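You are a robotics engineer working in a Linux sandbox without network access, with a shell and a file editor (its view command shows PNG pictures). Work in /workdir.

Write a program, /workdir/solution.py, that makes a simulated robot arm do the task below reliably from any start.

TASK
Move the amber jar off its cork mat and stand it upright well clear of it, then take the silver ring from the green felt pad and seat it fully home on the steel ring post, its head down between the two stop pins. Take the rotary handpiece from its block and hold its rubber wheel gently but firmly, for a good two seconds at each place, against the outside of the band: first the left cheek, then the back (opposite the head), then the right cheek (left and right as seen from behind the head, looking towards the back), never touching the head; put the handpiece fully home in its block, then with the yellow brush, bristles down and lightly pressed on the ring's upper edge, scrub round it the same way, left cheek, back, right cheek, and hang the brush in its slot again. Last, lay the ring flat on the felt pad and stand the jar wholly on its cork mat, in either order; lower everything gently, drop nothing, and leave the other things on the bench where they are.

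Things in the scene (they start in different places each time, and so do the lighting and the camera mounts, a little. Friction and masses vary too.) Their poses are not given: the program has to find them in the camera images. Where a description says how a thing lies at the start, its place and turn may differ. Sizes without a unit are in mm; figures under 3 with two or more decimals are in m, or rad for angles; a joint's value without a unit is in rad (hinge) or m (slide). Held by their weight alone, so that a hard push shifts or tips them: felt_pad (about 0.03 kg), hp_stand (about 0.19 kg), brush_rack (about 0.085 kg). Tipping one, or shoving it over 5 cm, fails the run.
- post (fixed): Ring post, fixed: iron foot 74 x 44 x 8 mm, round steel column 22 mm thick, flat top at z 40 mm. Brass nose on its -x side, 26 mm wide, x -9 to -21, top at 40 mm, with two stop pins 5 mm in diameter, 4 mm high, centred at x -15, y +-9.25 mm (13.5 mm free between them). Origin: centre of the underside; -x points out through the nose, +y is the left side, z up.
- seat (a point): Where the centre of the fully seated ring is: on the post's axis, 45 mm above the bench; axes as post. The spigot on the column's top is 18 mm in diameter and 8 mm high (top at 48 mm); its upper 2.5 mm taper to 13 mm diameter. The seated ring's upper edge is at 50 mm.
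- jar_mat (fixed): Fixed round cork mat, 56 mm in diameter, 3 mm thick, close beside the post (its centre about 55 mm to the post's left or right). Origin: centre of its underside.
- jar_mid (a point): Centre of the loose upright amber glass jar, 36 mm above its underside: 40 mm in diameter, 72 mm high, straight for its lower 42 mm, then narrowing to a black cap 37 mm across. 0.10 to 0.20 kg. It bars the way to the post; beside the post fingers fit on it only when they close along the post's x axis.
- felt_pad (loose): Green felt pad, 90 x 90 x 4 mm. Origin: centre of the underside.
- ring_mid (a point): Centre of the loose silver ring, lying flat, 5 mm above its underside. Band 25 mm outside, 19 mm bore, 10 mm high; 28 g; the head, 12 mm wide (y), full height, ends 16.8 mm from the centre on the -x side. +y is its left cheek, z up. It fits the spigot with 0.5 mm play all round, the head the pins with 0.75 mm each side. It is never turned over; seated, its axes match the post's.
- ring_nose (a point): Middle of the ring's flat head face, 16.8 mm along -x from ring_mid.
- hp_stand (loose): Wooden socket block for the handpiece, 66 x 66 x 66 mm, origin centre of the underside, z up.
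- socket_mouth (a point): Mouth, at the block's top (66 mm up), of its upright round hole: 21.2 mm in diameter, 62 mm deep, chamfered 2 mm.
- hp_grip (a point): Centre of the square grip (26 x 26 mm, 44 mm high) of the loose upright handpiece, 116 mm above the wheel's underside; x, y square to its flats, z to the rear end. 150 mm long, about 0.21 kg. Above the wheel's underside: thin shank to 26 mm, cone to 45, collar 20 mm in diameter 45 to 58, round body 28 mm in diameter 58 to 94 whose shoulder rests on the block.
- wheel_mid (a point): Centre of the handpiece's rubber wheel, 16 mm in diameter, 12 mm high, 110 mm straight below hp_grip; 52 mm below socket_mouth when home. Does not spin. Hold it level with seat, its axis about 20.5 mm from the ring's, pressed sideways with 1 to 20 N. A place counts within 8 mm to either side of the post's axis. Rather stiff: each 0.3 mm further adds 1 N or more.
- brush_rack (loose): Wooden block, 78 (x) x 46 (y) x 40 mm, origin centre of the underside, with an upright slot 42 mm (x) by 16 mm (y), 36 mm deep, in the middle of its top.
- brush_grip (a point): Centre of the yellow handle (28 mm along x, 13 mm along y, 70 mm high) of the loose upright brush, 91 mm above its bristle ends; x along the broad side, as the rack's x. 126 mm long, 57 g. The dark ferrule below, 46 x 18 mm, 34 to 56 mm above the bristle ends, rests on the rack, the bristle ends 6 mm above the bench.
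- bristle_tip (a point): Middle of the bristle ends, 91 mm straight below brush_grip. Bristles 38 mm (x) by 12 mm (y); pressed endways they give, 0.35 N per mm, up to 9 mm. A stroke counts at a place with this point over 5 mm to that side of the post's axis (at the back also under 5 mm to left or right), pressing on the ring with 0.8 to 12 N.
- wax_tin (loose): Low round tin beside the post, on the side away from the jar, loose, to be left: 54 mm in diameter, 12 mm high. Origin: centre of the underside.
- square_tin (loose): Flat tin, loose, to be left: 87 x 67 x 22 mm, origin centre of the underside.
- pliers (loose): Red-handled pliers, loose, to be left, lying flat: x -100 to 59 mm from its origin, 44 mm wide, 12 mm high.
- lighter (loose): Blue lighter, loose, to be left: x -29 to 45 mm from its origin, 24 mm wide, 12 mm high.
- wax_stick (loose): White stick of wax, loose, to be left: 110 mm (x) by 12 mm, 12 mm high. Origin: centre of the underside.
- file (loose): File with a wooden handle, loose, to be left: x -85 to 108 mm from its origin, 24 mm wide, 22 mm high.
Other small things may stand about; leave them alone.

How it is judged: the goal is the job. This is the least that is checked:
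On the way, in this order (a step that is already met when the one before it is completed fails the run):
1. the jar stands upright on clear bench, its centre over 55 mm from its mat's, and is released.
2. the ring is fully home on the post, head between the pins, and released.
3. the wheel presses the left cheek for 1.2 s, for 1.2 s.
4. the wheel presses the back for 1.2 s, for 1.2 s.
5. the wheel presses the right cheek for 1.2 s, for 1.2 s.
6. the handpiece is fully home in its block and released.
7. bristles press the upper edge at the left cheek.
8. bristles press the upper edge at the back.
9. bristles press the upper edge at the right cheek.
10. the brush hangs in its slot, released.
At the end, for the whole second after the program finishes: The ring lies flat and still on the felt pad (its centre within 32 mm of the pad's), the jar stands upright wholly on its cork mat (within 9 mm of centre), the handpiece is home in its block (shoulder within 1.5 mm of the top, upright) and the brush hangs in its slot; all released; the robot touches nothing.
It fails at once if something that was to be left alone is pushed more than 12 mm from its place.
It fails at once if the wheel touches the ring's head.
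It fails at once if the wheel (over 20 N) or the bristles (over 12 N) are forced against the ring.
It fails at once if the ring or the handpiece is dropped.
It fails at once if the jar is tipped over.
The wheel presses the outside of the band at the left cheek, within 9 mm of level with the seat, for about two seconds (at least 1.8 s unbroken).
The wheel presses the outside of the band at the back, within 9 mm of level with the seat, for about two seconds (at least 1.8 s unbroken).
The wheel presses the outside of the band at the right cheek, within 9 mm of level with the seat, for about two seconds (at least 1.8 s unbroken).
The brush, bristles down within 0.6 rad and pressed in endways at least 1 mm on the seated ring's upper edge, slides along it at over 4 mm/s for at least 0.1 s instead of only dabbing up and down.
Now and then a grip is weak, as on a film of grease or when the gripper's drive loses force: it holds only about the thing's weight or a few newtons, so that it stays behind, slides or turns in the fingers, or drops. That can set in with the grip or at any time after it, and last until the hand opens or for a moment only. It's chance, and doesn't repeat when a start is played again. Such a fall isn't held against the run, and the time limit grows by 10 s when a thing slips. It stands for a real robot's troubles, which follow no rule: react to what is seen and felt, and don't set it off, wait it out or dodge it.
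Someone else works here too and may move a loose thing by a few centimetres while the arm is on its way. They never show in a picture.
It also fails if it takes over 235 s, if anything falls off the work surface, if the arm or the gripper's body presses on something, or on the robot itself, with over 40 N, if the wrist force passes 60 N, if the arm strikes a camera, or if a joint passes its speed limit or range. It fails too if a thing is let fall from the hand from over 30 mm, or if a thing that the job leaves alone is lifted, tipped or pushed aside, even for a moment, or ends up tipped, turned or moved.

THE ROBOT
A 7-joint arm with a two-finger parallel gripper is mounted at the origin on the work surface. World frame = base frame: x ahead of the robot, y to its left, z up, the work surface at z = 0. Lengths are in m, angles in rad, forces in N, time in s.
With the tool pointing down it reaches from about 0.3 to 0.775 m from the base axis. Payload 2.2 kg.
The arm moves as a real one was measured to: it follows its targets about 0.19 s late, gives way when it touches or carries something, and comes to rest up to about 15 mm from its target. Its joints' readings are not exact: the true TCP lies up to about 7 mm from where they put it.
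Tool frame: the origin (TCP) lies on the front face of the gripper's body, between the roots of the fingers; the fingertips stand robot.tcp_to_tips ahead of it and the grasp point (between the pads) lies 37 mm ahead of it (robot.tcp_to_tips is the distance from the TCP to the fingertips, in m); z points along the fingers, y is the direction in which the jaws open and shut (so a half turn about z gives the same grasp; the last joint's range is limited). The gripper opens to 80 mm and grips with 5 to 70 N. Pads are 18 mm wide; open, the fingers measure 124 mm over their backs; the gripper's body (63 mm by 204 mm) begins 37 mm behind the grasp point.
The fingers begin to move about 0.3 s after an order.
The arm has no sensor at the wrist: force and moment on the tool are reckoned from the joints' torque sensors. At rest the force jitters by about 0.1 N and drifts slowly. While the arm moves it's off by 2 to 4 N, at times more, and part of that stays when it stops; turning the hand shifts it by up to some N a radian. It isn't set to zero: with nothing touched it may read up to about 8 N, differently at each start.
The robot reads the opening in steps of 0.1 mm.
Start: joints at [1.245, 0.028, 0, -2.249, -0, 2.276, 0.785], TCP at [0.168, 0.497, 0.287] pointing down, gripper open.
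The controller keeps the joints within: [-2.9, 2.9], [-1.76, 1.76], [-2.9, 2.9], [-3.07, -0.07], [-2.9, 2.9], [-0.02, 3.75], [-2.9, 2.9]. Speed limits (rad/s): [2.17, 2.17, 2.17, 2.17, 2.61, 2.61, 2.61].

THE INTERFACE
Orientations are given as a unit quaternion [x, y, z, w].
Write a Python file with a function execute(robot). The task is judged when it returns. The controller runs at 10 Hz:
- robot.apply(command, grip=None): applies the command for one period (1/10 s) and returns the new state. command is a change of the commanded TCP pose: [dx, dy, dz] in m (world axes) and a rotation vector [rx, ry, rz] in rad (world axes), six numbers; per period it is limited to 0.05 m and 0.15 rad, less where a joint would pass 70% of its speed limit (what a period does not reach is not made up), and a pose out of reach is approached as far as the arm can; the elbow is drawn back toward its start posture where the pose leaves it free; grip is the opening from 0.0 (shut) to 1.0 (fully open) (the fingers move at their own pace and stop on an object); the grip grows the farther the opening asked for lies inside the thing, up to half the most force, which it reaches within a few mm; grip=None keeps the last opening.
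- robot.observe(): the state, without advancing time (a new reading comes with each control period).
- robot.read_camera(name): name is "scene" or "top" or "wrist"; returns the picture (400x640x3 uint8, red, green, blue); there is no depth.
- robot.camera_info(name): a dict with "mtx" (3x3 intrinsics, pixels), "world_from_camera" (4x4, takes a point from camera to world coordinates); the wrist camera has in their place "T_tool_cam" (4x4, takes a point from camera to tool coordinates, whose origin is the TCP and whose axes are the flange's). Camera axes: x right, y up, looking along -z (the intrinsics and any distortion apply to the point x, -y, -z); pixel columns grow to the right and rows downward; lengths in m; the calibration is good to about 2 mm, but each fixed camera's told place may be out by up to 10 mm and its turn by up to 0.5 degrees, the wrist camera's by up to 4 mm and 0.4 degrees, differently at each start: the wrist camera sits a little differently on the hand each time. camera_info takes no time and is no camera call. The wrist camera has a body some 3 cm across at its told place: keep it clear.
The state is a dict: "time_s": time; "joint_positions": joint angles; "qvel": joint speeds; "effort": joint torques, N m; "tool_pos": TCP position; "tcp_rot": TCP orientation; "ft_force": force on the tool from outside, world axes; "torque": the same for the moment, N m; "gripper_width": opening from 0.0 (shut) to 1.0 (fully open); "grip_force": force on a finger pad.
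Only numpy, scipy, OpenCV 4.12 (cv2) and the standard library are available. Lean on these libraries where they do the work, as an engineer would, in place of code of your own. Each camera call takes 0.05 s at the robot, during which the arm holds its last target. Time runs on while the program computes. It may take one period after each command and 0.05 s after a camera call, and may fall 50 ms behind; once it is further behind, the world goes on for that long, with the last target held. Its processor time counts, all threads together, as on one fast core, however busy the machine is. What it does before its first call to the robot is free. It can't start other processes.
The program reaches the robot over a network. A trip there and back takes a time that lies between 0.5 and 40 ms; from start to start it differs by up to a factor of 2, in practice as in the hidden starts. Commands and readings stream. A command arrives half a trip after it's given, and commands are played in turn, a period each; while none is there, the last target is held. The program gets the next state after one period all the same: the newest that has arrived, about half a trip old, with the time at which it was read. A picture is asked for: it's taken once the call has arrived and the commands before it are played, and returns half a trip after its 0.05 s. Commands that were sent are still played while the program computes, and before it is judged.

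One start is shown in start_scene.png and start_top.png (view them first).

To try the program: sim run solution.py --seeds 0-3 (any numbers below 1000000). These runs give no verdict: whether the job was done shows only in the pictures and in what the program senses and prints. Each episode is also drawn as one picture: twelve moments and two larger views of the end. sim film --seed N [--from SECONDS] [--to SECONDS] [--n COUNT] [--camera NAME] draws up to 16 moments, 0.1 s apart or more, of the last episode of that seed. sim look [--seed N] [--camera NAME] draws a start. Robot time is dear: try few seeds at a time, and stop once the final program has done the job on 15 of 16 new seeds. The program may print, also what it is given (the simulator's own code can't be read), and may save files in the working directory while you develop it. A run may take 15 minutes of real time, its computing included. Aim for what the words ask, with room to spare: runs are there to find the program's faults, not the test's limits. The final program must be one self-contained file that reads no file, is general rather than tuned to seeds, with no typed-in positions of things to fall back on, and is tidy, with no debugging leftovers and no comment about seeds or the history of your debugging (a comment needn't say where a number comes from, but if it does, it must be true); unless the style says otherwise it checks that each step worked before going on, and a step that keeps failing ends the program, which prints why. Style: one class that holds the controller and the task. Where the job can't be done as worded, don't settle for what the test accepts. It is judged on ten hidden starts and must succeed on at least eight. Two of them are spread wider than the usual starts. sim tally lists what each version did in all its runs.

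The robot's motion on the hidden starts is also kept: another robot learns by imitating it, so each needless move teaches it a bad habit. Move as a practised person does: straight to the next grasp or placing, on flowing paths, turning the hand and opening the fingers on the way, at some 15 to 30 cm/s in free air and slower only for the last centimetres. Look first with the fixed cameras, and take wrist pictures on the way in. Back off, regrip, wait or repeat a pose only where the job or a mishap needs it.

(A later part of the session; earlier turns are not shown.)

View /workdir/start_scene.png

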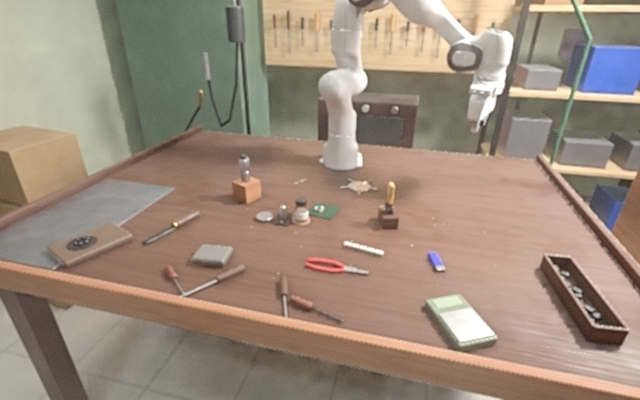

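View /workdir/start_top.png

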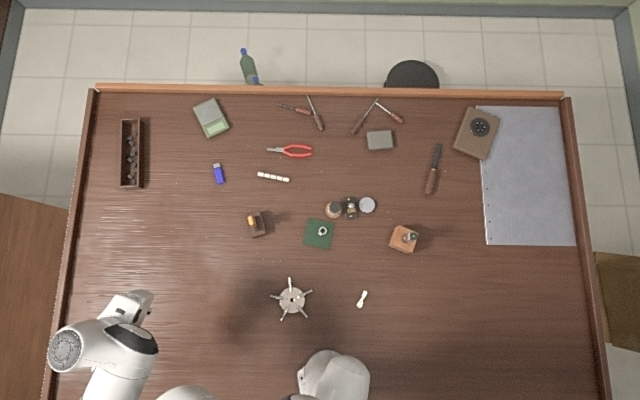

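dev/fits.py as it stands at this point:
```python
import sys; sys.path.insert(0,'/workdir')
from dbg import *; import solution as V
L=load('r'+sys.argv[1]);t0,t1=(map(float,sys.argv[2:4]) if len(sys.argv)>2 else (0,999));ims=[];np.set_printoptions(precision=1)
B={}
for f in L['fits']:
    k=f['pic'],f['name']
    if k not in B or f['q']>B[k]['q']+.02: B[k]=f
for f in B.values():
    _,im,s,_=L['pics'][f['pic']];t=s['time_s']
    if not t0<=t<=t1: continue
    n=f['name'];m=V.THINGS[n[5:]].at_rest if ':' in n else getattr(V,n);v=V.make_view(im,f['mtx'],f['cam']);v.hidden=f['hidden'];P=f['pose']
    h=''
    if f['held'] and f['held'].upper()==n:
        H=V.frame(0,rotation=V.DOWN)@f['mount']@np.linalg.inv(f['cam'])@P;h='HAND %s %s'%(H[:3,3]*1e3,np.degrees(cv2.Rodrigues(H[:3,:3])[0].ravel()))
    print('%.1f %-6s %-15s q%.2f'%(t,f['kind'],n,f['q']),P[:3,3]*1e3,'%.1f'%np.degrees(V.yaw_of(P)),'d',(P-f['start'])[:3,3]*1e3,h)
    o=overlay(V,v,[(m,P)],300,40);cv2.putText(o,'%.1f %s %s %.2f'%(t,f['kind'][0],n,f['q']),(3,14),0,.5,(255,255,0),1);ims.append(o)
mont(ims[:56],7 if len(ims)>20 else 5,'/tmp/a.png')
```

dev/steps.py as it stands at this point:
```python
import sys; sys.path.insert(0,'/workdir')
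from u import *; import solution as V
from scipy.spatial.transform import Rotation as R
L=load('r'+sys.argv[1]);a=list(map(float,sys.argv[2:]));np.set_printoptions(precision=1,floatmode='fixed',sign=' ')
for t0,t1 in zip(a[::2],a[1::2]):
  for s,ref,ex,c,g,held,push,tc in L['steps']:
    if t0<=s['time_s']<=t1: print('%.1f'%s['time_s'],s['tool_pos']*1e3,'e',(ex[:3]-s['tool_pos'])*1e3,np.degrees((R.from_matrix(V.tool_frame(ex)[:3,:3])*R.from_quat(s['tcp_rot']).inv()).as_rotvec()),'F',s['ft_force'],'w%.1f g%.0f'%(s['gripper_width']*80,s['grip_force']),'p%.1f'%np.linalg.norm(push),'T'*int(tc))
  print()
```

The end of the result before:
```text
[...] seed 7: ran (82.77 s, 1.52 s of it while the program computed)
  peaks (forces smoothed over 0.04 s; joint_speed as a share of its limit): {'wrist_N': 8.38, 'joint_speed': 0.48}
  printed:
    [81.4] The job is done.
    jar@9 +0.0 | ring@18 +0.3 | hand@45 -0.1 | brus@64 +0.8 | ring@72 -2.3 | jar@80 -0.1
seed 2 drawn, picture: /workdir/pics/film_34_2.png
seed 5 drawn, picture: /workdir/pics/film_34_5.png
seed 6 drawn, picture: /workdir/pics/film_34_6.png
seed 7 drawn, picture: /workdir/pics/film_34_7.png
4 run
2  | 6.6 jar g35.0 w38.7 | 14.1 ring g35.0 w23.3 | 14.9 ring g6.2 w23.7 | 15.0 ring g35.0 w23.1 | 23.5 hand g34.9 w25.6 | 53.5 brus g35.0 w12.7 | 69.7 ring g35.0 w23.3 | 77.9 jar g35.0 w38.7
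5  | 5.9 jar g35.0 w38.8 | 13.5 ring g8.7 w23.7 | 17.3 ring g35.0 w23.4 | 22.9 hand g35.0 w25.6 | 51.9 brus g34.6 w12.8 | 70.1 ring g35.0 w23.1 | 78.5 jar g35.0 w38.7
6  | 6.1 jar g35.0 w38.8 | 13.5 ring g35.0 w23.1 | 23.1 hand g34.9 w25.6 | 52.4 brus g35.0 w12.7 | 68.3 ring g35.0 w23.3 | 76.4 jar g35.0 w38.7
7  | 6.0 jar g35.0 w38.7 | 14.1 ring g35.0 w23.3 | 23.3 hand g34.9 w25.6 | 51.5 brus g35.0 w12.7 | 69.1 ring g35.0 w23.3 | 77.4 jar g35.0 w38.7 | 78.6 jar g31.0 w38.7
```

```bash
cd /workdir/dev; python3 fits.py 5; python3 steps.py 5 15 17.5 26.5 33 54 66.5
```

View /tmp/a.png

View /workdir/pics/film_34_5.png

```text
3.2 search POST            q0.55 [622.3  31.    2.8] -7.4 d [14.3 -5.   2.8] 
3.2 fit    JAR             q0.65 [626.1  88.5   4.7] 1.3 d [-3.2  2.9 -1.1] 
3.9 fit    JAR             q0.64 [622.9  88.6   4.2] -3.2 d [-2.9  0.  -0.5] 
5.8 fit    JAR             q0.56 [622.6  91.3   6.6] 82.5 d [0.4 2.4 2.4] HAND [  2.   -0.1 -75.4] [-0.  0. -0.]
7.3 fit    JAR             q0.56 [708.5   2.7  32.5] 82.4 d [ 0.2 -0.   0.2] HAND [  1.9  -0.2 -75.3] [-0.1  0.1 -0. ]
11.1 fit    PAD             q0.72 [466.3  29.3   2.9] 3.0 d [-7.9  2.3  0.1] 
11.1 search RING            q0.75 [464.4  38.7   6.9] 20.9 d [-2.   9.4 -0. ] 
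11.9 fit    PAD             q0.83 [466.2  32.7   2.6] 3.8 d [-0.1  3.4 -0.3] 
11.9 fit    RING            q0.76 [464.9  41.8   6.5] 20.3 d [ 0.5  3.1 -0. ] 
13.4 fit    RING            q0.63 [465.   40.4   6.4] 20.4 d [-0.4 -0.2 -0.1] HAND [ -1.4  -0.1 -49. ] [-0.  -0.2  0.2]
14.9 fit    RING            q0.51 [604.9  30.6  80.6] -5.1 d [-0.1 -0.1  0.1] HAND [ -1.4  -0.1 -48.9] [-0.  -0.2  0. ]
14.9 search POST            q0.59 [618.3  33.6   4.3] -7.0 d [-4.   2.5  1.5] 
15.6 fit    RING            q0.56 [619.3  33.   61.3] -6.3 d [ 0.  -0.1  0.1] HAND [ -1.4  -0.1 -48.8] [-0.  -0.2  0.9]
15.6 fit    POST            q0.61 [617.2  33.4   4.3] -6.5 d [-1.  -0.4  0. ] 
17.6 fit    RING            q0.56 [615.5  34.7  43.1] -6.5 d [ 0.4 -0.1  0.6] HAND [ -2.9  -0.1 -45.2] [-0.  -0.4  0.9]
18.6 fit    POST            q0.59 [617.  33.   3.] -5.2 d [-0.2 -0.3 -0. ] 
18.6 search RING            q0.63 [615.9  34.2  43. ] -8.3 d [-1.1  1.2 -0. ] 
20.0 search rest:handpiece  q0.74 [ 448.8 -282.7   13.1] 18.5 d [ -1.5 -13.7   2.3] 
20.0 fit    HANDPIECE       q0.64 [ 447.8 -282.6   13. ] 28.3 d [ 0.1 -2.2 -0.1] 
20.8 fit    rest:handpiece  q0.66 [ 446.7 -280.3   12.1] 18.7 d [-0.7 -0.  -0.9] 
20.8 fit    HANDPIECE       q0.59 [ 445.8 -279.9   11. ] 28.8 d [-0.6 -2.2 -1.1] 
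22.8 fit    HANDPIECE       q0.33 [ 447.4 -276.8   13. ] 30.0 d [1.8 1.1 2.1] HAND [   0.9    0.1 -154.3] [0.1 0.4 0. ]
23.6 fit    HANDPIECE       q0.48 [ 449.5 -276.7   70.3] 30.0 d [0.1 0.3 0.1] HAND [   1.1    0.2 -154.3] [0.1 0.3 0. ]
25.4 fit    HANDPIECE       q0.44 [603.9  38.1  79.8] -2.4 d [-0.1 -0.2  0. ] HAND [   1.1   -0.2 -154.2] [-0.   0.4  0. ]
25.4 fit    POST_WITH_RING  q0.71 [619.8  31.9   3. ] -7.0 d [ 2.8 -1.1  0. ] 
26.4 fit    HANDPIECE       q0.46 [621.7  59.   43.7] -6.9 d [-0.2 -0.1  0.2] HAND [   0.9   -0.1 -154. ] [-0.   0.5  0. ]
26.4 fit    POST_WITH_RING  q0.67 [619.1  31.5   3. ] -7.3 d [-0.5 -0.7  0. ] 
31.4 fit    HANDPIECE       q0.43 [645.4  29.3  42.9] 80.0 d [-0.5  0.2  0.2] HAND [   1.     0.5 -153.8] [ 0.2  0.5 -0. ]
31.4 fit    POST_WITH_RING  q0.63 [618.   30.4   3. ] -7.9 d [-0.8 -1.1 -0. ] 
36.7 fit    HANDPIECE       q0.50 [615.1   3.9  43. ] -6.7 d [ 0.   0.5 -0. ] HAND [   1.     0.5 -153.8] [0.2 0.5 0. ]
36.7 fit    POST_WITH_RING  q0.63 [616.2  31.9   3. ] -9.8 d [-1.7  1.4  0. ] 
41.7 fit    HANDPIECE       q0.49 [ 460.6 -254.   101.8] -10.1 d [-0.1  0.1 -0.1] HAND [   0.8    0.1 -153.9] [0.1 0.4 0. ]
41.7 fit    BLOCK           q0.85 [ 447.5 -280.8    5. ] 18.5 d [ 0.1 -4.   0.1] 
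42.4 fit    HANDPIECE       q0.48 [ 444.8 -280.7   82.3] -9.9 d [0.1 0.2 0.1] HAND [   0.9    0.2 -153.8] [0.1 0.4 0. ]
42.4 fit    BLOCK           q0.87 [ 446.4 -278.9    4.8] 18.7 d [-1.3  1.6 -0.2] 
48.7 fit    rest:brush      q0.52 [566.1 251.1   9.2] -0.4 d [-8.2  0.1  0.4] 
49.5 fit    rest:brush      q0.59 [566.2 251.2   7.9] 4.2 d [ 1.1 -1.1 -1.3] 
51.8 fit    BRUSH           q0.55 [563.6 252.   10.1] 4.2 d [-0.5  0.3  2.3] HAND [  -0.1    0.4 -132.4] [ 0.2 -0.1 -0. ]
52.4 fit    BRUSH           q0.57 [564.1 251.7  38.2] 4.2 d [-0.1  0.5  0.1] HAND [  -0.2    0.5 -132.3] [ 0.2  0.  -0. ]
53.7 fit    BRUSH           q0.43 [601.9  65.9  83.8] -8.2 d [-2.5  1.1 -0.4] HAND [  -2.9    0.7 -132.7] [ 0.3  1.4 -0. ]
53.7 fit    POST_WITH_RING  q0.63 [618.8  30.6   3. ] -7.5 d [ 2.7 -1.2 -0. ] 
54.4 fit    BRUSH           q0.46 [613.9  41.   64.4] -8.2 d [ 0.2  0.7 -0. ] HAND [  -2.8    0.7 -132.8] [ 0.3  1.4 -0. ]
58.2 fit    BRUSH           q0.51 [616.1  20.3  47.7] -7.4 d [ 0.9  0.5 -0.1] HAND [  -1.9    0.6 -132.8] [ 0.2  1.1 -0. ]
59.9 fit    BRUSH           q0.53 [565.8 223.7  76.5] 3.1 d [1.4 0.7 0.5] HAND [  -0.6    0.6 -132.3] [ 0.3  0.1 -0. ]
59.9 fit    RACK            q0.59 [565.7 252.9   4.2] 1.8 d [2.  0.9 0.1] 
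60.5 fit    BRUSH           q0.56 [563.  253.   55.4] 2.2 d [-0.1  0.6 -0.1] HAND [  -0.6    0.6 -132.4] [ 0.2  0.2 -0. ]
60.5 fit    RACK            q0.44 [566.2 252.7   4.2] 1.3 d [ 0.5 -0.1  0. ] 
62.8 fit    BRUSH           q0.56 [568.7 253.7  34.2] 1.2 d [ 0.2  0.4 -0.2] HAND [  -0.4    0.4 -132.6] [ 0.2 -0.  -0. ]
63.5 fit    BRUSH           q0.55 [565.4 253.5  51.4] 1.3 d [-0.3  0.5  0.1] HAND [  -0.7    0.6 -132.4] [ 0.2  0.2 -0. ]
63.5 fit    RACK            q0.41 [566.5 251.8   4.3] 2.1 d [ 0.3 -0.9  0.1] 
67.9 fit    POST            q0.63 [619.5  32.8   3.2] -7.8 d [0.9 1.9 0.2] 
67.9 search RING            q0.70 [618.1  32.5  43.2] -9.7 d [-1.3 -0.3 -0. ] 
68.6 fit    POST            q0.66 [617.3  33.1   3.4] -6.9 d [-2.   0.2  0.2] 
68.6 search RING            q0.70 [615.9  33.6  43.3] -10.4 d [-1.4  0.5 -0. ] 
70.0 fit    RING            q0.53 [615.2  35.1  43.5] -9.4 d [-1.   0.1  0.1] HAND [ -0.5  -0.1 -48.5] [-0.  -0.3  1. ]
71.4 fit    RING            q0.53 [496.2  33.8  66.8] -9.0 d [-0.2 -0.  -0.2] HAND [ -0.7  -0.1 -48.7] [-0.  -0.1  1.4]
71.4 fit    PAD             q0.65 [467.4  30.1   3.2] 3.3 d [ 1.2 -2.5  0.6] 
75.7 fit    JAR             q0.75 [732.1 -12.9   2.6] 83.7 d [ 3.2 -1.7 -1.8] 
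76.4 fit    JAR             q0.73 [731.4 -13.3   2.6] 83.0 d [-0.5 -0.6  0. ] 
78.4 fit    JAR             q0.59 [731.3 -11.2   4.1] 83.2 d [0.4 1.9 1.5] HAND [  0.8  -0.2 -76.3] [-0.1  0.4 -0. ]
79.9 fit    JAR             q0.58 [642.7  79.8  32.8] 83.5 d [0.1 0.2 0.2] HAND [  0.9  -0.1 -76.1] [-0.1  0.4 -0. ]
79.9 search MAT             q0.93 [620.2  88.5   2.5] -6.0 d [-9.1  3.  -0.3] 
82.4 fit    JAR             q0.64 [621.7  86.    6. ] 81.3 d [ 1.8 -2.1 -0.7] 
82.4 fit    MAT             q0.94 [621.4  88.2   2.5] -6.0 d [ 1.2 -0.3 -0. ] 
15.1 [ 617.1   31.5  125.2] e [ 4.3 -0.5  2.6] [ 0.3  0.0 -0.1] F [ 2.2 -5.1  0.2] w23.7 g9 p0.0 
15.2 [ 618.3   31.7  123.9] e [ 4.1 -0.5  2.5] [ 0.3  0.0 -0.1] F [ 2.2 -5.0 -0.0] w23.7 g9 p0.0 
15.3 [ 618.9   31.8  121.6] e [ 3.2 -0.1  0.7] [ 0.3 -0.1 -0.1] F [ 1.7 -4.6  0.4] w23.7 g9 p0.0 
15.4 [ 620.1   32.4  117.8] e [ 1.1  0.1 -1.0] [ 0.2 -0.0  0.0] F [ 3.2 -4.9 -0.6] w23.7 g9 p0.0 
15.5 [ 620.7   32.8  113.5] e [-0.3  0.3 -1.2] [ 0.1 -0.0  0.1] F [ 3.2 -4.9 -0.9] w23.7 g9 p0.0 
15.6 [ 620.8   32.9  110.7] e [-0.9  0.5 -0.8] [ 0.0 -0.0  0.2] F [ 3.6 -5.1 -0.7] w23.7 g9 p0.0 
15.8 [ 620.5   33.4  107.4] e [-0.9  0.3  0.9] [-0.0 -0.0  0.2] F [ 3.6 -4.9 -0.6] w23.7 g9 p0.0 
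15.9 [ 620.5   33.6  106.7] e [-1.0  0.0  1.1] [-0.0 -0.0  0.1] F [ 3.3 -4.8 -0.4] w23.7 g9 p0.0 
16.0 [ 620.4   33.6  105.7] e [-1.2 -0.1  0.7] [-0.0  0.0 -0.0] F [ 3.3 -4.8 -0.2] w23.7 g9 p0.0 
16.1 [ 619.8   33.4  104.8] e [-0.9 -0.0  0.4] [-0.0 -0.0 -0.1] F [ 3.1 -4.7 -0.3] w23.7 g9 p0.0 
16.2 [ 619.5   33.1  104.5] e [-0.8  0.2  0.1] [-0.1 -0.0 -0.2] F [ 3.4 -5.0 -0.7] w23.7 g9 p0.0 
16.3 [ 619.3   32.9  104.3] e [-0.8  0.3 -0.0] [-0.1 -0.0 -0.1] F [ 3.8 -4.8 -0.8] w23.7 g9 p0.0 
16.4 [ 618.9   32.9  103.7] e [-0.3  0.3 -0.5] [-0.1  0.0 -0.0] F [ 4.0 -5.2 -0.8] w23.7 g9 p0.0 
16.5 [ 618.2   32.9  102.3] e [ 0.3  0.3 -0.7] [-0.0  0.0  0.0] F [ 4.5 -5.5 -0.7] w23.7 g9 p0.0 
16.6 [ 617.9   33.0  100.6] e [ 0.6  0.2 -0.8] [ 0.1 -0.0  0.0] F [ 4.9 -4.8 -0.4] w23.7 g9 p0.0 
16.7 [ 617.6   33.1   98.4] e [ 0.9  0.1 -0.5] [ 0.1 -0.0 -0.0] F [ 4.3 -4.0  0.4] w23.7 g9 p0.0 
16.8 [ 617.6   33.7   96.6] e [ 1.0 -0.5 -0.6] [ 0.1  0.0 -0.0] F [ 4.0 -4.9  1.9] w23.7 g9 p0.0 
16.9 [ 617.5   34.3   95.1] e [ 1.0 -1.1 -1.2] [ 0.0  0.1 -0.0] F [ 3.2 -5.0  1.2] w23.7 g9 p0.0 
17.0 [ 617.4   34.4   93.0] e [ 1.1 -1.2 -1.1] [ 0.0  0.0 -0.0] F [ 3.4 -4.4  1.1] w23.7 g9 p0.0 
17.1 [ 617.6   34.4   90.6] e [ 1.0 -1.2 -0.7] [ 0.0 -0.0 -0.0] F [ 2.6 -4.5  1.2] w23.7 g9 p0.0 
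17.2 [ 618.1   34.4   88.7] e [ 0.4 -1.2 -0.8] [ 0.0  0.0 -0.0] F [ 3.1 -4.0  1.6] w23.7 g9 p0.0 
17.3 [ 618.4   34.5   88.5] e [ 0.1 -1.3 -2.5] [ 0.0  0.0 -0.0] F [ 1.9 -3.8  3.6] w23.4 g35 p0.0 
17.4 [ 618.4   34.4   88.4] e [ 0.1 -1.2 -4.4] [ 0.0  0.0 -0.0] F [ 1.5 -3.7  4.9] w23.4 g35 p0.0 T
17.5 [ 618.4   34.5   88.4] e [ 0.1 -1.3 -6.4] [ 0.0  0.0 -0.0] F [ 0.8 -4.1  6.5] w23.4 g35 p0.0 T

26.5 [ 622.1   58.0  197.0] e [-0.3  1.3  0.5] [ 0.1  0.0  0.0] F [ 4.7 -4.2 -2.5] w25.6 g35 p0.0 
26.6 [ 622.1   58.0  197.0] e [-0.3  0.9  0.4] [ 0.1  0.0 -0.0] F [ 4.5 -4.1 -2.4] w25.6 g35 p0.0 
26.7 [ 622.2   57.7  197.0] e [-0.5  0.2  0.3] [ 0.1  0.0 -0.0] F [ 4.4 -4.0 -2.2] w25.6 g35 p0.0 
26.8 [ 622.3   56.1  196.9] e [-0.9  0.2  0.3] [ 0.2  0.0  0.0] F [ 3.8 -3.8 -2.0] w25.6 g35 p1.0 T
26.9 [ 622.4   53.4  196.7] e [-1.3  1.1  0.4] [ 0.2 -0.0  0.1] F [ 4.1 -2.6 -2.3] w25.6 g35 p2.2 T
27.0 [ 622.5   50.7  196.5] e [-1.7  2.5  0.6] [ 0.2 -0.0  0.1] F [ 5.0 -1.3 -2.6] w25.6 g35 p3.0 T
27.1 [ 622.5   50.6  196.5] e [-1.7  1.9  0.5] [ 0.2 -0.0  0.1] F [ 5.2 -1.7 -2.9] w25.6 g35 p3.4 T
27.2 [ 622.3   50.6  196.6] e [-1.6  1.7  0.5] [ 0.2  0.0  0.1] F [ 5.5 -1.3 -3.1] w25.6 g35 p3.8 T
27.3 [ 622.2   50.5  196.6] e [-1.5  1.6  0.5] [ 0.2  0.0  0.1] F [ 5.3 -0.9 -3.3] w25.6 g35 p4.2 T
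27.4 [ 622.1   50.6  196.6] e [-1.4  1.5  0.5] [ 0.2  0.1  0.0] F [ 5.6 -0.5 -3.2] w25.6 g35 p4.4 T
27.5 [ 622.1   50.6  196.6] e [-1.4  1.5  0.5] [ 0.3  0.1  0.0] F [ 5.5 -0.3 -3.2] w25.6 g35 p4.5 T
27.6 [ 622.1   50.6  196.6] e [-1.4  1.5  0.5] [ 0.3  0.1  0.0] F [ 5.7 -0.4 -3.2] w25.6 g35 p4.6 T
27.7 [ 622.1   50.6  196.6] e [-1.4  1.5  0.5] [ 0.3  0.1  0.0] F [ 5.5 -0.1 -3.4] w25.6 g35 p4.7 T
27.8 [ 622.1   50.6  196.6] e [-1.4  1.5  0.5] [ 0.3  0.1  0.0] F [ 5.4 -0.1 -3.3] w25.6 g35 p4.7 T
27.9 [ 622.1   50.6  196.6] e [-1.4  1.5  0.5] [ 0.3  0.1  0.0] F [ 5.5 -0.1 -3.3] w25.6 g35 p4.7 T
28.0 [ 622.1   50.6  196.6] e [-1.4  1.5  0.5] [ 0.3  0.1  0.0] F [ 5.5 -0.3 -3.3] w25.6 g35 p4.7 T
28.1 [ 622.1   50.6  196.6] e [-1.4  1.5  0.5] [ 0.3  0.1  0.0] F [ 5.3 -0.1 -3.3] w25.6 g35 p4.8 T
28.2 [ 622.1   50.6  196.6] e [-1.4  1.5  0.5] [ 0.3  0.1  0.0] F [ 5.5 -0.1 -3.3] w25.6 g35 p4.8 T
28.3 [ 622.1   50.6  196.6] e [-1.4  1.5  0.5] [ 0.3  0.1  0.0] F [ 5.5 -0.1 -3.4] w25.6 g35 p4.8 T
28.4 [ 622.1   50.6  196.6] e [-1.4  1.5  0.5] [ 0.3  0.1  0.0] F [ 5.5 -0.2 -3.4] w25.6 g35 p4.8 T
28.5 [ 622.1   50.6  196.6] e [-1.4  1.5  0.5] [ 0.3  0.1  0.0] F [ 5.5 -0.3 -3.4] w25.6 g35 p4.8 T
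28.6 [ 622.1   50.6  196.6] e [-1.4  1.5  0.5] [ 0.3  0.1  0.0] F [ 5.4 -0.2 -3.4] w25.6 g35 p4.9 T
28.7 [ 622.1   50.6  196.6] e [-1.4  1.5  0.5] [ 0.3  0.1  0.0] F [ 5.5 -0.1 -3.2] w25.6 g35 p4.9 T
28.8 [ 622.1   50.6  196.6] e [-1.4  1.5  0.5] [ 0.3  0.1  0.0] F [ 5.6 -0.1 -3.4] w25.6 g35 p4.9 T
28.9 [ 622.1   50.6  196.6] e [-1.4  1.5  0.5] [ 0.3  0.1  0.0] F [ 5.4 -0.3 -3.3] w25.6 g35 p4.9 T
29.0 [ 622.1   50.6  196.6] e [-1.4  1.5  0.5] [ 0.3  0.1  0.0] F [ 5.5 -0.2 -3.3] w25.6 g35 p5.0 T
29.1 [ 622.1   50.6  196.6] e [-1.4  1.5  0.5] [ 0.3  0.1  0.0] F [ 5.5 -0.1 -3.3] w25.6 g35 p5.0 T
29.2 [ 622.1   50.6  196.6] e [-1.4  1.5  0.5] [ 0.3  0.1  0.0] F [ 5.5 -0.2 -3.3] w25.6 g35 p2.5 T
29.3 [ 622.0   51.2  196.6] e [-1.3  1.4  0.4] [ 0.3  0.1 -0.0] F [ 4.9 -3.1 -2.9] w25.6 g35 p1.0 T
29.4 [ 621.9   52.3  196.6] e [-1.0  1.5  0.4] [ 0.3  0.1 -0.1] F [ 3.9 -5.2 -3.2] w25.6 g35 p0.0 T
29.5 [ 621.6   54.4  196.6] e [-0.6  0.5  0.5] [ 0.1  0.0 -0.2] F [ 4.0 -5.6 -3.2] w25.6 g35 p0.0 
29.6 [ 621.5   56.4  196.6] e [-0.2 -0.8  0.5] [ 0.1  0.0  0.0] F [ 3.2 -5.5 -2.9] w25.6 g35 p0.0 
29.7 [ 621.4   57.0  196.6] e [ 0.5 -1.0  0.5] [ 0.1  0.0  0.3] F [ 2.5 -6.4 -2.2] w25.6 g35 p0.0 
29.8 [ 621.8   56.9  197.0] e [ 1.2 -0.6  0.1] [ 0.1  0.1  0.5] F [ 1.9 -6.0 -2.3] w25.6 g35 p0.0 
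29.9 [ 623.3   57.0  197.8] e [ 1.3 -0.3 -0.8] [ 0.1  0.2  0.6] F [ 2.2 -6.2 -2.2] w25.6 g35 p0.0 
30.0 [ 625.4   56.9  198.1] e [ 1.1 -0.3 -1.1] [ 0.1  0.1  0.7] F [ 2.9 -5.2 -1.7] w25.6 g35 p0.0 
30.1 [ 627.9   55.8  197.8] e [ 0.9  0.0 -0.8] [ 0.0  0.1  0.9] F [ 3.2 -3.9 -2.8] w25.6 g35 p0.0 
30.2 [ 630.4   54.6  197.1] e [ 0.7  0.0 -0.1] [ 0.0  0.0  0.9] F [ 2.6 -3.8 -2.3] w25.6 g35 p0.0 
30.3 [ 633.0   53.0  196.5] e [ 0.7 -0.0  0.5] [ 0.0  0.0  1.0] F [ 2.8 -2.9 -2.9] w25.6 g35 p0.0 
30.4 [ 635.4   51.0  196.4] e [ 0.6 -0.1  0.7] [ 0.0  0.0  1.0] F [ 2.6 -3.0 -2.6] w25.6 g35 p0.0 
30.5 [ 637.8   48.4  196.6] e [ 0.5  0.1  0.4] [-0.0  0.0  1.0] F [ 3.0 -2.8 -2.1] w25.6 g35 p0.0 
30.6 [ 640.0   45.6  197.0] e [ 0.4  0.3  0.0] [-0.0  0.0  0.9] F [ 1.5 -3.5 -2.1] w25.6 g35 p0.0 
30.7 [ 641.8   42.6  197.2] e [ 0.2  0.4 -0.2] [-0.1  0.0  0.9] F [ 1.7 -2.7 -3.8] w25.6 g35 p0.0 
30.8 [ 643.2   39.7  197.1] e [ 0.1  0.4 -0.1] [-0.1  0.0  0.8] F [ 1.0 -3.8 -2.5] w25.6 g35 p0.0 
30.9 [ 644.4   37.0  196.9] e [-0.1  0.3  0.2] [-0.1  0.0  0.7] F [ 1.5 -3.6 -3.9] w25.6 g35 p0.0 
31.0 [ 645.1   34.4  196.6] e [-0.2  0.2  0.4] [-0.1 -0.0  0.6] F [ 1.8 -2.7 -2.5] w25.6 g35 p0.0 
31.1 [ 645.6   32.1  196.6] e [-0.4  0.2  0.5] [-0.2 -0.0  0.5] F [-0.1 -3.5 -2.5] w25.6 g35 p0.0 
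31.2 [ 645.7   30.1  196.7] e [-0.3  0.2  0.3] [-0.2 -0.0  0.3] F [-0.1 -3.5 -2.0] w25.6 g35 p0.0 
31.3 [ 645.8   28.5  196.7] e [-0.4  0.4  0.3] [-0.2 -0.0  0.1] F [-0.3 -3.8 -1.2] w25.6 g35 p0.0 
31.6 [ 645.8   28.2  196.8] e [-0.3 -0.8  0.3] [-0.1 -0.0 -0.2] F [-0.1 -4.4 -2.8] w25.6 g35 p0.0 
31.7 [ 645.8   28.2  196.8] e [-0.7 -0.9  0.3] [-0.1 -0.0 -0.1] F [-0.2 -4.2 -2.7] w25.6 g35 p0.0 
31.8 [ 645.6   28.2  196.6] e [-1.4 -1.0  0.3] [-0.1 -0.0 -0.1] F [-0.2 -4.3 -2.8] w25.6 g35 p0.0 
31.9 [ 644.4   28.2  196.4] e [-1.8 -1.2  0.5] [-0.1 -0.1 -0.2] F [ 0.2 -4.4 -3.0] w25.6 g35 p1.0 T
32.0 [ 642.5   27.7  196.2] e [-1.6 -0.9  0.7] [-0.0 -0.3 -0.3] F [ 0.9 -4.5 -2.8] w25.6 g35 p2.1 T
32.1 [ 640.1   26.7  195.7] e [-0.4 -0.0  1.2] [ 0.1 -0.5 -0.4] F [ 0.6 -5.1 -2.3] w25.6 g35 p3.1 T
32.2 [ 638.4   26.2  195.4] e [ 0.7  0.4  1.4] [ 0.2 -0.5 -0.4] F [ 2.3 -4.9 -2.3] w25.6 g35 p4.1 T
32.3 [ 638.0   26.7  195.6] e [ 0.8 -0.1  1.2] [ 0.1 -0.5 -0.3] F [ 3.6 -5.5 -2.6] w25.6 g35 p4.6 T
32.4 [ 637.8   26.9  195.7] e [ 0.9 -0.3  1.1] [ 0.1 -0.4 -0.2] F [ 3.8 -6.1 -2.8] w25.6 g35 p4.7 T
32.5 [ 637.8   26.8  195.7] e [ 0.9 -0.2  1.1] [ 0.1 -0.5 -0.1] F [ 3.8 -5.9 -2.3] w25.6 g35 p4.7 T
32.6 [ 637.7   26.8  195.7] e [ 0.9 -0.2  1.1] [ 0.1 -0.5  0.0] F [ 3.9 -5.9 -2.2] w25.6 g35 p4.7 T
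32.7 [ 637.7   26.8  195.7] e [ 0.9 -0.2  1.1] [ 0.1 -0.5  0.1] F [ 3.9 -5.9 -2.4] w25.6 g35 p4.7 T
32.8 [ 637.8   26.8  195.7] e [ 0.9 -0.2  1.1] [ 0.1 -0.5 -0.1] F [ 3.9 -6.1 -2.7] w25.6 g35 p4.7 T
32.9 [ 637.8   26.7  195.7] e [ 0.9 -0.1  1.1] [ 0.1 -0.5 -0.2] F [ 3.9 -6.0 -2.7] w25.6 g35 p4.7 T
33.0 [ 637.8   26.6  195.7] e [ 0.8 -0.0  1.1] [ 0.1 -0.5 -0.3] F [ 4.0 -6.0 -2.6] w25.6 g35 p4.7 T

54.1 [ 613.3   48.4  210.4] e [ 1.7 -5.2  0.2] [ 0.1 -0.2  0.1] F [ 2.8 -5.0  0.6] w12.8 g35 p0.0 
54.2 [ 614.6   46.3  204.9] e [ 1.7 -4.2  0.2] [ 0.0 -0.0 -0.0] F [ 4.0 -4.8  0.5] w12.8 g35 p0.0 
54.3 [ 616.0   41.8  199.1] e [ 1.5 -0.4  0.0] [ 0.1  0.0  0.0] F [ 3.1 -4.3  0.5] w12.8 g35 p0.0 
54.5 [ 617.9   36.8  192.9] e [ 0.9  4.0 -0.2] [ 0.1 -0.1  0.1] F [ 2.5 -4.5  1.1] w12.8 g35 p0.0 
54.5 [ 618.5   37.7  192.6] e [ 0.5  2.9 -1.2] [ 0.1 -0.1  0.1] F [ 2.6 -4.8  1.0] w12.8 g35 p0.0 
54.6 [ 618.8   40.4  192.0] e [ 0.3  0.2 -1.8] [ 0.0  0.0 -0.1] F [ 2.5 -5.2  0.7] w12.8 g35 p0.0 
54.8 [ 619.0   42.0  189.8] e [ 0.1 -1.4 -1.0] [-0.0  0.1 -0.2] F [ 3.2 -5.1 -0.4] w12.8 g35 p0.0 
54.9 [ 619.0   42.0  186.7] e [ 0.1 -1.3  0.3] [-0.0  0.0 -0.2] F [ 3.7 -4.2 -0.5] w12.8 g35 p0.0 
55.0 [ 619.0   41.5  184.2] e [ 0.0 -0.9  0.9] [ 0.0  0.0 -0.1] F [ 3.2 -4.4 -0.0] w12.8 g35 p0.0 
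55.0 [ 619.2   40.9  183.2] e [-0.1 -0.3  0.0] [ 0.0  0.0 -0.1] F [ 3.3 -4.3  0.3] w12.8 g35 p0.0 
55.1 [ 619.3   40.7  183.2] e [-0.3 -0.0 -1.5] [ 0.0  0.1 -0.1] F [ 3.2 -4.7  0.7] w12.8 g35 p0.0 
55.2 [ 619.4   40.6  183.1] e [-0.3  0.0 -2.5] [ 0.0  0.1 -0.1] F [ 3.4 -4.6  0.6] w12.8 g35 p0.0 
55.4 [ 619.4   40.6  182.7] e [-0.3 -0.0 -2.6] [-0.0  0.1 -0.1] F [ 3.3 -4.6  0.6] w12.8 g35 p0.0 
55.5 [ 619.4   40.6  181.9] e [-0.1  0.0 -2.0] [-0.0  0.1 -0.1] F [ 3.0 -4.6  1.2] w12.8 g35 p0.0 
55.5 [ 619.4   40.6  181.2] e [ 0.3  0.1 -1.4] [-0.0  0.1 -0.0] F [ 2.9 -4.9  1.1] w12.8 g35 p0.0 
55.6 [ 619.8   40.6  181.1] e [ 0.6  0.2 -1.3] [-0.1  0.1 -0.0] F [ 2.7 -5.0  1.4] w12.8 g35 p0.0 
55.8 [ 620.6   40.6  181.4] e [ 0.6  0.2 -1.6] [-0.1  0.2 -0.0] F [ 2.2 -4.8  0.8] w12.8 g35 p0.0 
55.9 [ 621.9   40.5  181.6] e [ 0.4  0.1 -1.8] [-0.1  0.3 -0.0] F [ 2.0 -4.7  0.6] w12.8 g35 p0.0 
56.0 [ 623.2   40.5  181.5] e [ 0.3 -0.0 -1.7] [-0.1  0.3 -0.0] F [ 1.9 -4.5  1.1] w12.8 g35 p0.0 
56.0 [ 624.2   40.2  181.2] e [ 0.6 -0.1 -1.4] [-0.1  0.2  0.0] F [ 2.5 -4.5  0.6] w12.8 g35 p0.0 
56.1 [ 625.4   39.7  181.0] e [ 0.8 -0.3 -1.3] [-0.1  0.0  0.1] F [ 2.0 -5.4  0.7] w12.8 g35 p0.0 
56.2 [ 626.9   38.8  181.2] e [ 0.8 -0.3 -1.4] [-0.1  0.0  0.2] F [ 1.8 -5.0  0.6] w12.8 g35 p0.0 
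56.4 [ 628.4   37.7  181.2] e [ 0.5 -0.4 -1.5] [-0.1  0.1  0.3] F [ 2.1 -4.7  1.1] w12.8 g35 p0.0 
56.5 [ 629.7   36.2  181.1] e [ 0.3 -0.4 -1.4] [-0.2  0.1  0.3] F [ 2.9 -4.5  1.7] w12.8 g35 p0.0 
56.5 [ 630.8   34.6  181.0] e [ 0.2 -0.4 -1.2] [-0.2  0.1  0.2] F [ 2.8 -4.8  1.5] w12.8 g35 p0.0 
56.6 [ 631.5   32.8  180.8] e [ 0.1 -0.5 -1.0] [-0.1  0.1  0.1] F [ 3.1 -5.2  1.7] w12.8 g35 p0.0 
56.8 [ 632.1   30.8  180.8] e [-0.2 -0.5 -1.0] [-0.1  0.1  0.1] F [ 3.8 -4.9  1.6] w12.8 g35 p0.0 
56.9 [ 632.2   28.7  180.8] e [-0.5 -0.4 -1.0] [-0.1  0.1  0.1] F [ 3.9 -4.6  1.2] w12.8 g35 p0.0 
57.0 [ 632.3   26.6  180.8] e [-1.0 -0.2 -1.0] [-0.0  0.1  0.1] F [ 4.3 -4.8  1.5] w12.8 g35 p0.0 
57.0 [ 632.2   24.5  180.6] e [-1.8  0.0 -0.9] [-0.0  0.1  0.1] F [ 4.4 -4.1  1.5] w12.8 g35 p0.0 
57.1 [ 631.7   22.9  180.1] e [-2.3  0.0 -0.4] [-0.0  0.0  0.1] F [ 4.4 -3.5  1.2] w12.8 g35 p0.0 
57.2 [ 630.6   21.4  180.1] e [-2.6  0.2 -0.3] [-0.0 -0.0  0.1] F [ 4.6 -3.8  1.1] w12.8 g35 p0.0 
57.4 [ 629.1   20.2  180.5] e [-2.6  0.3 -0.7] [-0.0  0.1  0.1] F [ 4.9 -4.3  1.2] w12.8 g35 p0.0 
57.5 [ 627.3   19.3  180.8] e [-2.4  0.5 -1.1] [-0.0  0.2  0.1] F [ 5.2 -4.7  1.1] w12.8 g35 p0.0 
57.5 [ 625.4   18.7  180.9] e [-2.0  0.6 -1.1] [-0.0  0.2  0.1] F [ 4.7 -4.5  1.8] w12.8 g35 p0.0 
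57.6 [ 623.6   18.4  180.7] e [-1.8  0.6 -0.9] [-0.0  0.1  0.1] F [ 5.2 -4.3  1.7] w12.8 g35 p0.0 
57.8 [ 622.2   18.5  180.5] e [-1.7  0.6 -0.7] [-0.0  0.1  0.1] F [ 5.3 -4.3  1.5] w12.8 g35 p0.0 
57.9 [ 621.0   18.6  180.5] e [-1.7  0.5 -0.7] [-0.0  0.1  0.0] F [ 5.4 -4.9  1.6] w12.8 g35 p0.0 
58.0 [ 619.9   18.9  180.5] e [-1.5  0.5 -0.7] [-0.0  0.1  0.0] F [ 5.2 -5.1  1.4] w12.8 g35 p0.0 
58.0 [ 618.8   19.2  180.6] e [-1.3  0.4 -0.8] [-0.0  0.1 -0.0] F [ 5.0 -5.1  0.9] w12.8 g35 p0.0 
58.1 [ 618.0   19.4  180.6] e [-1.0  0.4 -0.8] [ 0.0  0.1 -0.1] F [ 5.4 -5.0  1.1] w12.8 g35 p0.0 
58.3 [ 617.1   19.6  180.5] e [-0.7  0.3 -0.8] [-0.0  0.1 -0.1] F [ 5.3 -5.1  0.7] w12.8 g35 p0.0 
58.4 [ 617.2   19.7  181.5] e [-0.8  0.3  0.0] [-0.0  0.1 -0.1] F [ 5.0 -4.9 -0.2] w12.8 g35 p0.0 
58.5 [ 616.5   19.9  185.2] e [-0.1  0.1  1.3] [-0.0 -0.0 -0.2] F [ 4.1 -5.1 -2.9] w12.8 g35 p0.0 
58.6 [ 615.5   20.2  191.8] e [ 0.8 -0.2  2.6] [-0.0 -0.2 -0.2] F [ 3.7 -6.5 -3.0] w12.8 g35 p0.0 
58.7 [ 614.9   20.4  199.5] e [ 1.4 -0.4  3.4] [-0.0 -0.2 -0.2] F [ 2.9 -6.3 -2.6] w12.8 g35 p0.0 
58.8 [ 614.8   21.9  206.1] e [ 1.1 -0.1  3.1] [-0.0 -0.1 -0.1] F [ 2.5 -6.7 -0.4] w12.8 g35 p0.0 
58.9 [ 614.6   28.4  209.3] e [-0.1 -0.5  2.8] [-0.1  0.1  0.1] F [ 3.8 -6.6 -0.6] w12.8 g35 p0.0 
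59.0 [ 612.6   40.9  209.9] e [-0.5 -1.6  3.2] [-0.1  0.1  0.1] F [ 4.0 -7.1 -1.5] w12.8 g35 p0.0 
59.1 [ 609.3   58.1  210.1] e [-0.8 -2.4  3.0] [-0.1 -0.0  0.1] F [ 4.1 -6.3 -0.4] w12.8 g35 p0.0 
59.2 [ 604.6   78.7  210.0] e [-0.6 -2.6  2.7] [-0.1 -0.2  0.0] F [ 4.9 -6.4 -0.6] w12.8 g35 p0.0 
59.3 [ 599.1  101.7  209.8] e [-0.2 -2.2  2.2] [-0.0 -0.3  0.0] F [ 3.3 -6.6 -1.8] w12.8 g35 p0.0 
59.4 [ 593.2  126.5  209.3] e [ 0.2 -1.8  1.9] [-0.0 -0.3 -0.0] F [ 2.6 -5.6 -1.5] w12.8 g35 p0.0 
59.5 [ 586.8  151.9  208.8] e [ 1.0 -1.5  1.5] [-0.0 -0.2 -0.0] F [ 4.2 -5.2 -2.0] w12.8 g35 p0.0 
59.6 [ 579.9  176.6  208.9] e [ 2.3 -1.0  0.6] [-0.0 -0.2 -0.1] F [ 3.9 -5.9 -0.8] w12.8 g35 p0.0 
59.7 [ 572.8  198.7  209.1] e [ 4.4 -0.1 -0.4] [ 0.0 -0.1 -0.1] F [ 2.6 -4.3 -0.6] w12.8 g35 p0.0 
59.8 [ 567.6  217.6  208.8] e [ 5.3  1.0 -0.8] [ 0.0 -0.1 -0.2] F [ 2.0 -3.9 -0.7] w12.8 g35 p0.0 
60.1 [ 565.7  243.3  204.4] e [ 1.8  0.1  2.8] [-0.1 -0.0 -0.3] F [ 3.7 -3.7 -1.0] w12.8 g35 p0.0 
60.2 [ 566.5  244.6  201.9] e [ 0.1  3.2  3.7] [-0.1 -0.1 -0.2] F [ 4.1 -4.5 -0.5] w12.8 g35 p0.0 
60.3 [ 566.5  244.7  197.9] e [-0.3  5.5  3.4] [ 0.0 -0.3 -0.2] F [ 2.9 -4.9  1.2] w12.8 g35 p0.0 
60.4 [ 566.2  246.5  192.9] e [-0.0  4.8  2.6] [-0.0 -0.3 -0.1] F [ 2.4 -6.0 -0.0] w12.8 g35 p0.0 
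60.5 [ 564.8  250.7  188.8] e [ 1.3  1.1  2.0] [-0.1 -0.3 -0.1] F [ 2.3 -5.1 -1.6] w12.8 g35 p0.0 
60.6 [ 563.4  255.3  187.2] e [ 2.9 -3.2  0.3] [ 0.0 -0.3 -0.2] F [ 2.3 -5.2 -2.2] w12.8 g35 p0.0 
60.8 [ 564.0  254.4  187.0] e [ 2.3 -2.2 -0.6] [ 0.1 -0.2 -0.2] F [ 2.5 -4.6 -1.8] w12.8 g35 p0.0 
60.9 [ 565.8  251.5  184.8] e [ 0.7  0.7  0.2] [ 0.1 -0.1 -0.1] F [ 2.7 -4.7 -1.0] w12.8 g35 p0.0 
61.0 [ 566.9  249.6  181.6] e [-0.2  2.6  2.1] [ 0.1 -0.0 -0.0] F [ 2.6 -4.9 -1.1] w12.8 g35 p0.0 
61.0 [ 566.8  249.7  179.7] e [ 0.0  2.5  3.4] [ 0.2 -0.1 -0.1] F [ 2.5 -5.1 -1.0] w12.8 g35 p0.0 
61.1 [ 566.4  250.9  179.6] e [ 0.4  1.3  3.2] [ 0.2 -0.1 -0.2] F [ 3.1 -5.4 -0.6] w12.8 g35 p0.0 
61.2 [ 566.3  252.4  180.1] e [ 0.5 -0.2  2.5] [ 0.1 -0.0 -0.2] F [ 3.0 -5.4 -0.3] w12.8 g35 p0.0 
61.4 [ 566.4  253.2  180.5] e [ 0.4 -1.0  2.1] [ 0.1  0.0 -0.2] F [ 3.1 -5.2 -0.6] w12.8 g35 p0.0 
61.5 [ 566.6  252.8  180.6] e [ 0.2 -0.6  2.0] [ 0.1  0.0 -0.2] F [ 2.8 -5.3 -0.7] w12.8 g35 p0.0 
61.5 [ 567.0  251.9  180.6] e [-0.2  0.3  1.1] [ 0.1  0.0 -0.0] F [ 3.0 -5.0 -1.3] w12.8 g35 p0.0 
61.6 [ 567.3  251.2  180.5] e [-0.4  0.9 -0.4] [ 0.1  0.0  0.1] F [ 3.0 -4.9 -0.6] w12.8 g35 p0.0 
61.8 [ 567.2  251.2  180.0] e [-0.3  1.0 -1.7] [ 0.1 -0.0  0.2] F [ 2.7 -4.9 -0.8] w12.8 g35 p0.0 
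61.9 [ 566.9  251.7  178.1] e [-0.0  0.4 -1.6] [ 0.1 -0.1  0.1] F [ 2.7 -5.9 -0.1] w12.8 g35 p0.0 
62.0 [ 566.8  252.4  174.7] e [ 0.0 -0.3 -0.3] [ 0.0 -0.0  0.1] F [ 3.3 -5.2  0.0] w12.8 g35 p0.0 
62.0 [ 566.9  252.7  171.7] e [-0.1 -0.5  0.8] [ 0.0 -0.0  0.1] F [ 2.5 -5.4  0.9] w12.8 g35 p0.0 
62.1 [ 567.1  252.7  170.2] e [-0.3 -0.5  0.3] [ 0.0  0.0  0.1] F [ 2.5 -4.8  1.1] w12.8 g35 p0.0 
62.2 [ 567.3  252.7  169.9] e [-0.4 -0.5 -1.4] [-0.0  0.1  0.1] F [ 2.6 -4.6  1.1] w12.8 g35 p0.0 
62.4 [ 567.4  252.7  169.5] e [-0.5 -0.5 -3.0] [-0.0  0.1  0.1] F [ 2.5 -4.7  1.7] w12.8 g35 p0.0 
62.5 [ 567.5  252.7  167.6] e [-0.7 -0.6 -4.1] [-0.0  0.1  0.1] F [ 2.3 -4.8  2.9] w12.8 g35 p0.0 T
62.5 [ 568.1  253.1  167.0] e [-1.2 -0.9 -6.0] [-0.1  0.3  0.1] F [ 1.9 -5.2  6.2] w12.8 g35 p0.0 T
62.6 [ 568.2  253.0  166.9] e [-1.3 -0.9 -8.2] [-0.1  0.4  0.0] F [ 0.9 -5.2  7.5] w12.8 g35 p0.0 T
62.8 [ 568.2  253.1  166.8] e [ -1.3  -0.9 -10.3] [-0.1  0.4  0.0] F [ 0.7 -5.5  9.1] w12.8 g35 p0.0 T
62.9 [ 568.2  253.2  166.8] e [-0.1 -0.1  0.1] [-0.1  0.4  0.0] F [ 0.1 -6.1 11.2] w12.8 g35 p0.0 T
63.0 [ 568.3  253.2  167.6] e [-0.4 -0.2  0.7] [-0.1  0.4  0.0] F [ 3.1 -5.1  2.1] w12.8 g35 p0.0 T
63.1 [ 568.0  252.9  172.1] e [-0.7 -0.0  0.3] [ 0.0  0.2  0.0] F [ 3.6 -5.2 -0.2] w12.8 g35 p0.0 T
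63.2 [ 567.3  252.7  178.6] e [-0.9 -0.0 -0.6] [ 0.1  0.1  0.0] F [ 3.4 -5.2 -1.8] w12.8 g35 p0.0 T
63.3 [ 566.9  252.9  183.1] e [-1.1 -0.4 -0.6] [ 0.0  0.0  0.0] F [ 2.7 -4.1 -0.7] w12.8 g35 p0.0 T
63.4 [ 566.3  253.0  184.0] e [-0.9 -0.6  0.9] [ 0.0  0.0  0.0] F [ 2.7 -4.5 -0.7] w12.8 g35 p0.0 T
63.6 [ 565.2  252.6  183.3] e [-0.1 -0.2  3.1] [ 0.1 -0.1 -0.0] F [ 3.2 -4.3 -0.5] w12.8 g35 p0.0 
63.7 [ 565.2  252.3  183.8] e [ 0.0 -0.1  2.3] [ 0.1 -0.0  0.0] F [ 3.0 -4.5 -0.7] w12.8 g35 p0.0 
63.8 [ 565.5  251.7  184.1] e [-0.1  0.2  0.9] [ 0.0 -0.0  0.1] F [ 2.7 -4.3 -0.7] w12.8 g35 p0.0 
63.9 [ 565.5  251.0  183.8] e [ 0.1  0.6  0.0] [ 0.0 -0.1  0.1] F [ 2.7 -3.9 -0.9] w12.8 g35 p0.0 
64.0 [ 565.1  250.5  183.2] e [ 0.5  0.8 -0.9] [ 0.0 -0.1  0.0] F [ 3.0 -3.7 -0.6] w12.8 g35 p0.0 
64.1 [ 564.6  250.5  181.7] e [ 1.1  0.8 -1.2] [-0.0 -0.1  0.0] F [ 2.5 -4.0 -0.4] w12.8 g35 p0.0 
64.2 [ 564.7  250.7  179.3] e [ 1.0  0.6 -0.7] [-0.0 -0.0  0.0] F [ 2.1 -4.5  0.2] w12.8 g35 p0.0 
64.3 [ 564.8  250.7  175.9] e [ 0.9  0.5  0.7] [-0.0 -0.0  0.0] F [ 2.3 -4.3 -0.0] w12.8 g35 p0.0 
64.4 [ 564.7  250.7  172.8] e [ 1.0  0.6  1.9] [ 0.0 -0.0  0.0] F [ 2.7 -4.5 -0.6] w12.8 g35 p0.0 
64.5 [ 564.7  250.6  170.5] e [ 1.0  0.6  2.1] [ 0.1 -0.1  0.0] F [ 2.9 -4.0  0.1] w12.8 g35 p0.0 
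64.6 [ 564.7  250.7  169.1] e [ 1.0  0.5  1.5] [ 0.1 -0.0  0.0] F [ 2.4 -3.7  0.5] w12.8 g35 p0.0 
64.7 [ 564.9  250.8  168.0] e [ 0.9  0.4  0.6] [ 0.1  0.0  0.0] F [ 2.6 -3.7  0.7] w12.8 g35 p0.0 
64.8 [ 565.0  250.9  166.6] e [ 0.7  0.4 -0.0] [ 0.0  0.0  0.0] F [ 3.1 -4.0  0.5] w12.8 g35 p0.0 
64.9 [ 565.1  250.9  164.1] e [ 0.6  0.3 -0.4] [ 0.0  0.0  0.0] F [ 3.5 -3.6  1.2] w12.8 g35 p0.0 
65.0 [ 565.1  250.9  159.5] e [ 0.6  0.3 -0.2] [ 0.0  0.0  0.0] F [ 3.3 -3.2  1.4] w12.8 g35 p0.0 
65.1 [ 565.0  250.9  153.1] e [ 0.7  0.3  0.4] [ 0.0  0.0  0.0] F [ 4.3 -3.8  0.4] w12.8 g35 p0.0 
65.2 [ 564.8  250.8  147.7] e [ 0.9  0.4  1.7] [ 0.1 -0.1  0.0] F [ 4.4 -4.5  0.2] w12.8 g35 p0.0 
65.3 [ 565.2  250.9  145.6] e [ 0.6  0.3  0.8] [ 0.1 -0.1  0.0] F [ 4.8 -4.3  0.6] w12.8 g35 p0.0 
65.4 [ 565.5  251.1  143.9] e [ 0.2  0.2  0.0] [ 0.0 -0.0  0.0] F [ 5.1 -4.4  0.3] w12.8 g35 p0.0 
65.5 [ 565.8  251.3  142.5] e [-0.1 -0.0 -0.8] [-0.0  0.1  0.0] F [ 4.5 -5.1  1.5] w12.8 g35 p0.0 
65.6 [ 566.0  251.4  142.5] e [-0.2 -0.2 -2.8] [-0.0  0.1  0.0] F [ 3.5 -5.2  3.4] w12.8 g35 p0.0 
65.7 [ 566.0  251.5  142.4] e [-0.2 -0.2 -4.8] [-0.0  0.1  0.0] F [ 3.2 -5.2  4.6] w12.8 g35 p0.0 T
65.8 [ 566.0  251.5  142.4] e [-0.0 -0.0  0.1] [-0.0  0.1  0.0] F [ 2.5 -5.3  6.5] w12.8 g35 p0.0 T
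65.9 [ 566.1  251.6  142.5] e [-0.2 -0.1 -0.1] [-0.0  0.2  0.0] F [ 3.5 -5.0  2.2] w12.8 g35 p0.0 T
66.0 [ 566.2  251.5  142.5] e [-0.2 -0.1 -0.1] [-0.0  0.2  0.0] F [ 3.4 -4.9  2.0] w12.8 g35 p0.0 T
66.1 [ 566.1  251.5  142.4] e [-0.2 -0.0  0.1] [-0.0  0.1  0.0] F [ 3.9 -4.4  0.9] w16.7 g0 p0.0 T
66.2 [ 566.0  251.4  141.9] e [-0.1  0.1  0.6] [-0.0  0.1  0.0] F [ 3.9 -4.6  0.7] w25.9 g0 p0.0 T
66.3 [ 565.9  251.3  141.5] e [ 0.0  0.1  0.9] [ 0.0  0.1  0.0] F [ 4.2 -4.6  0.5] w35.8 g0 p0.0 
66.4 [ 566.2  251.4  142.1] e [-0.2  0.0  1.8] [ 0.0  0.0  0.0] F [ 3.8 -4.7 -0.4] w39.5 g0 p0.0
```

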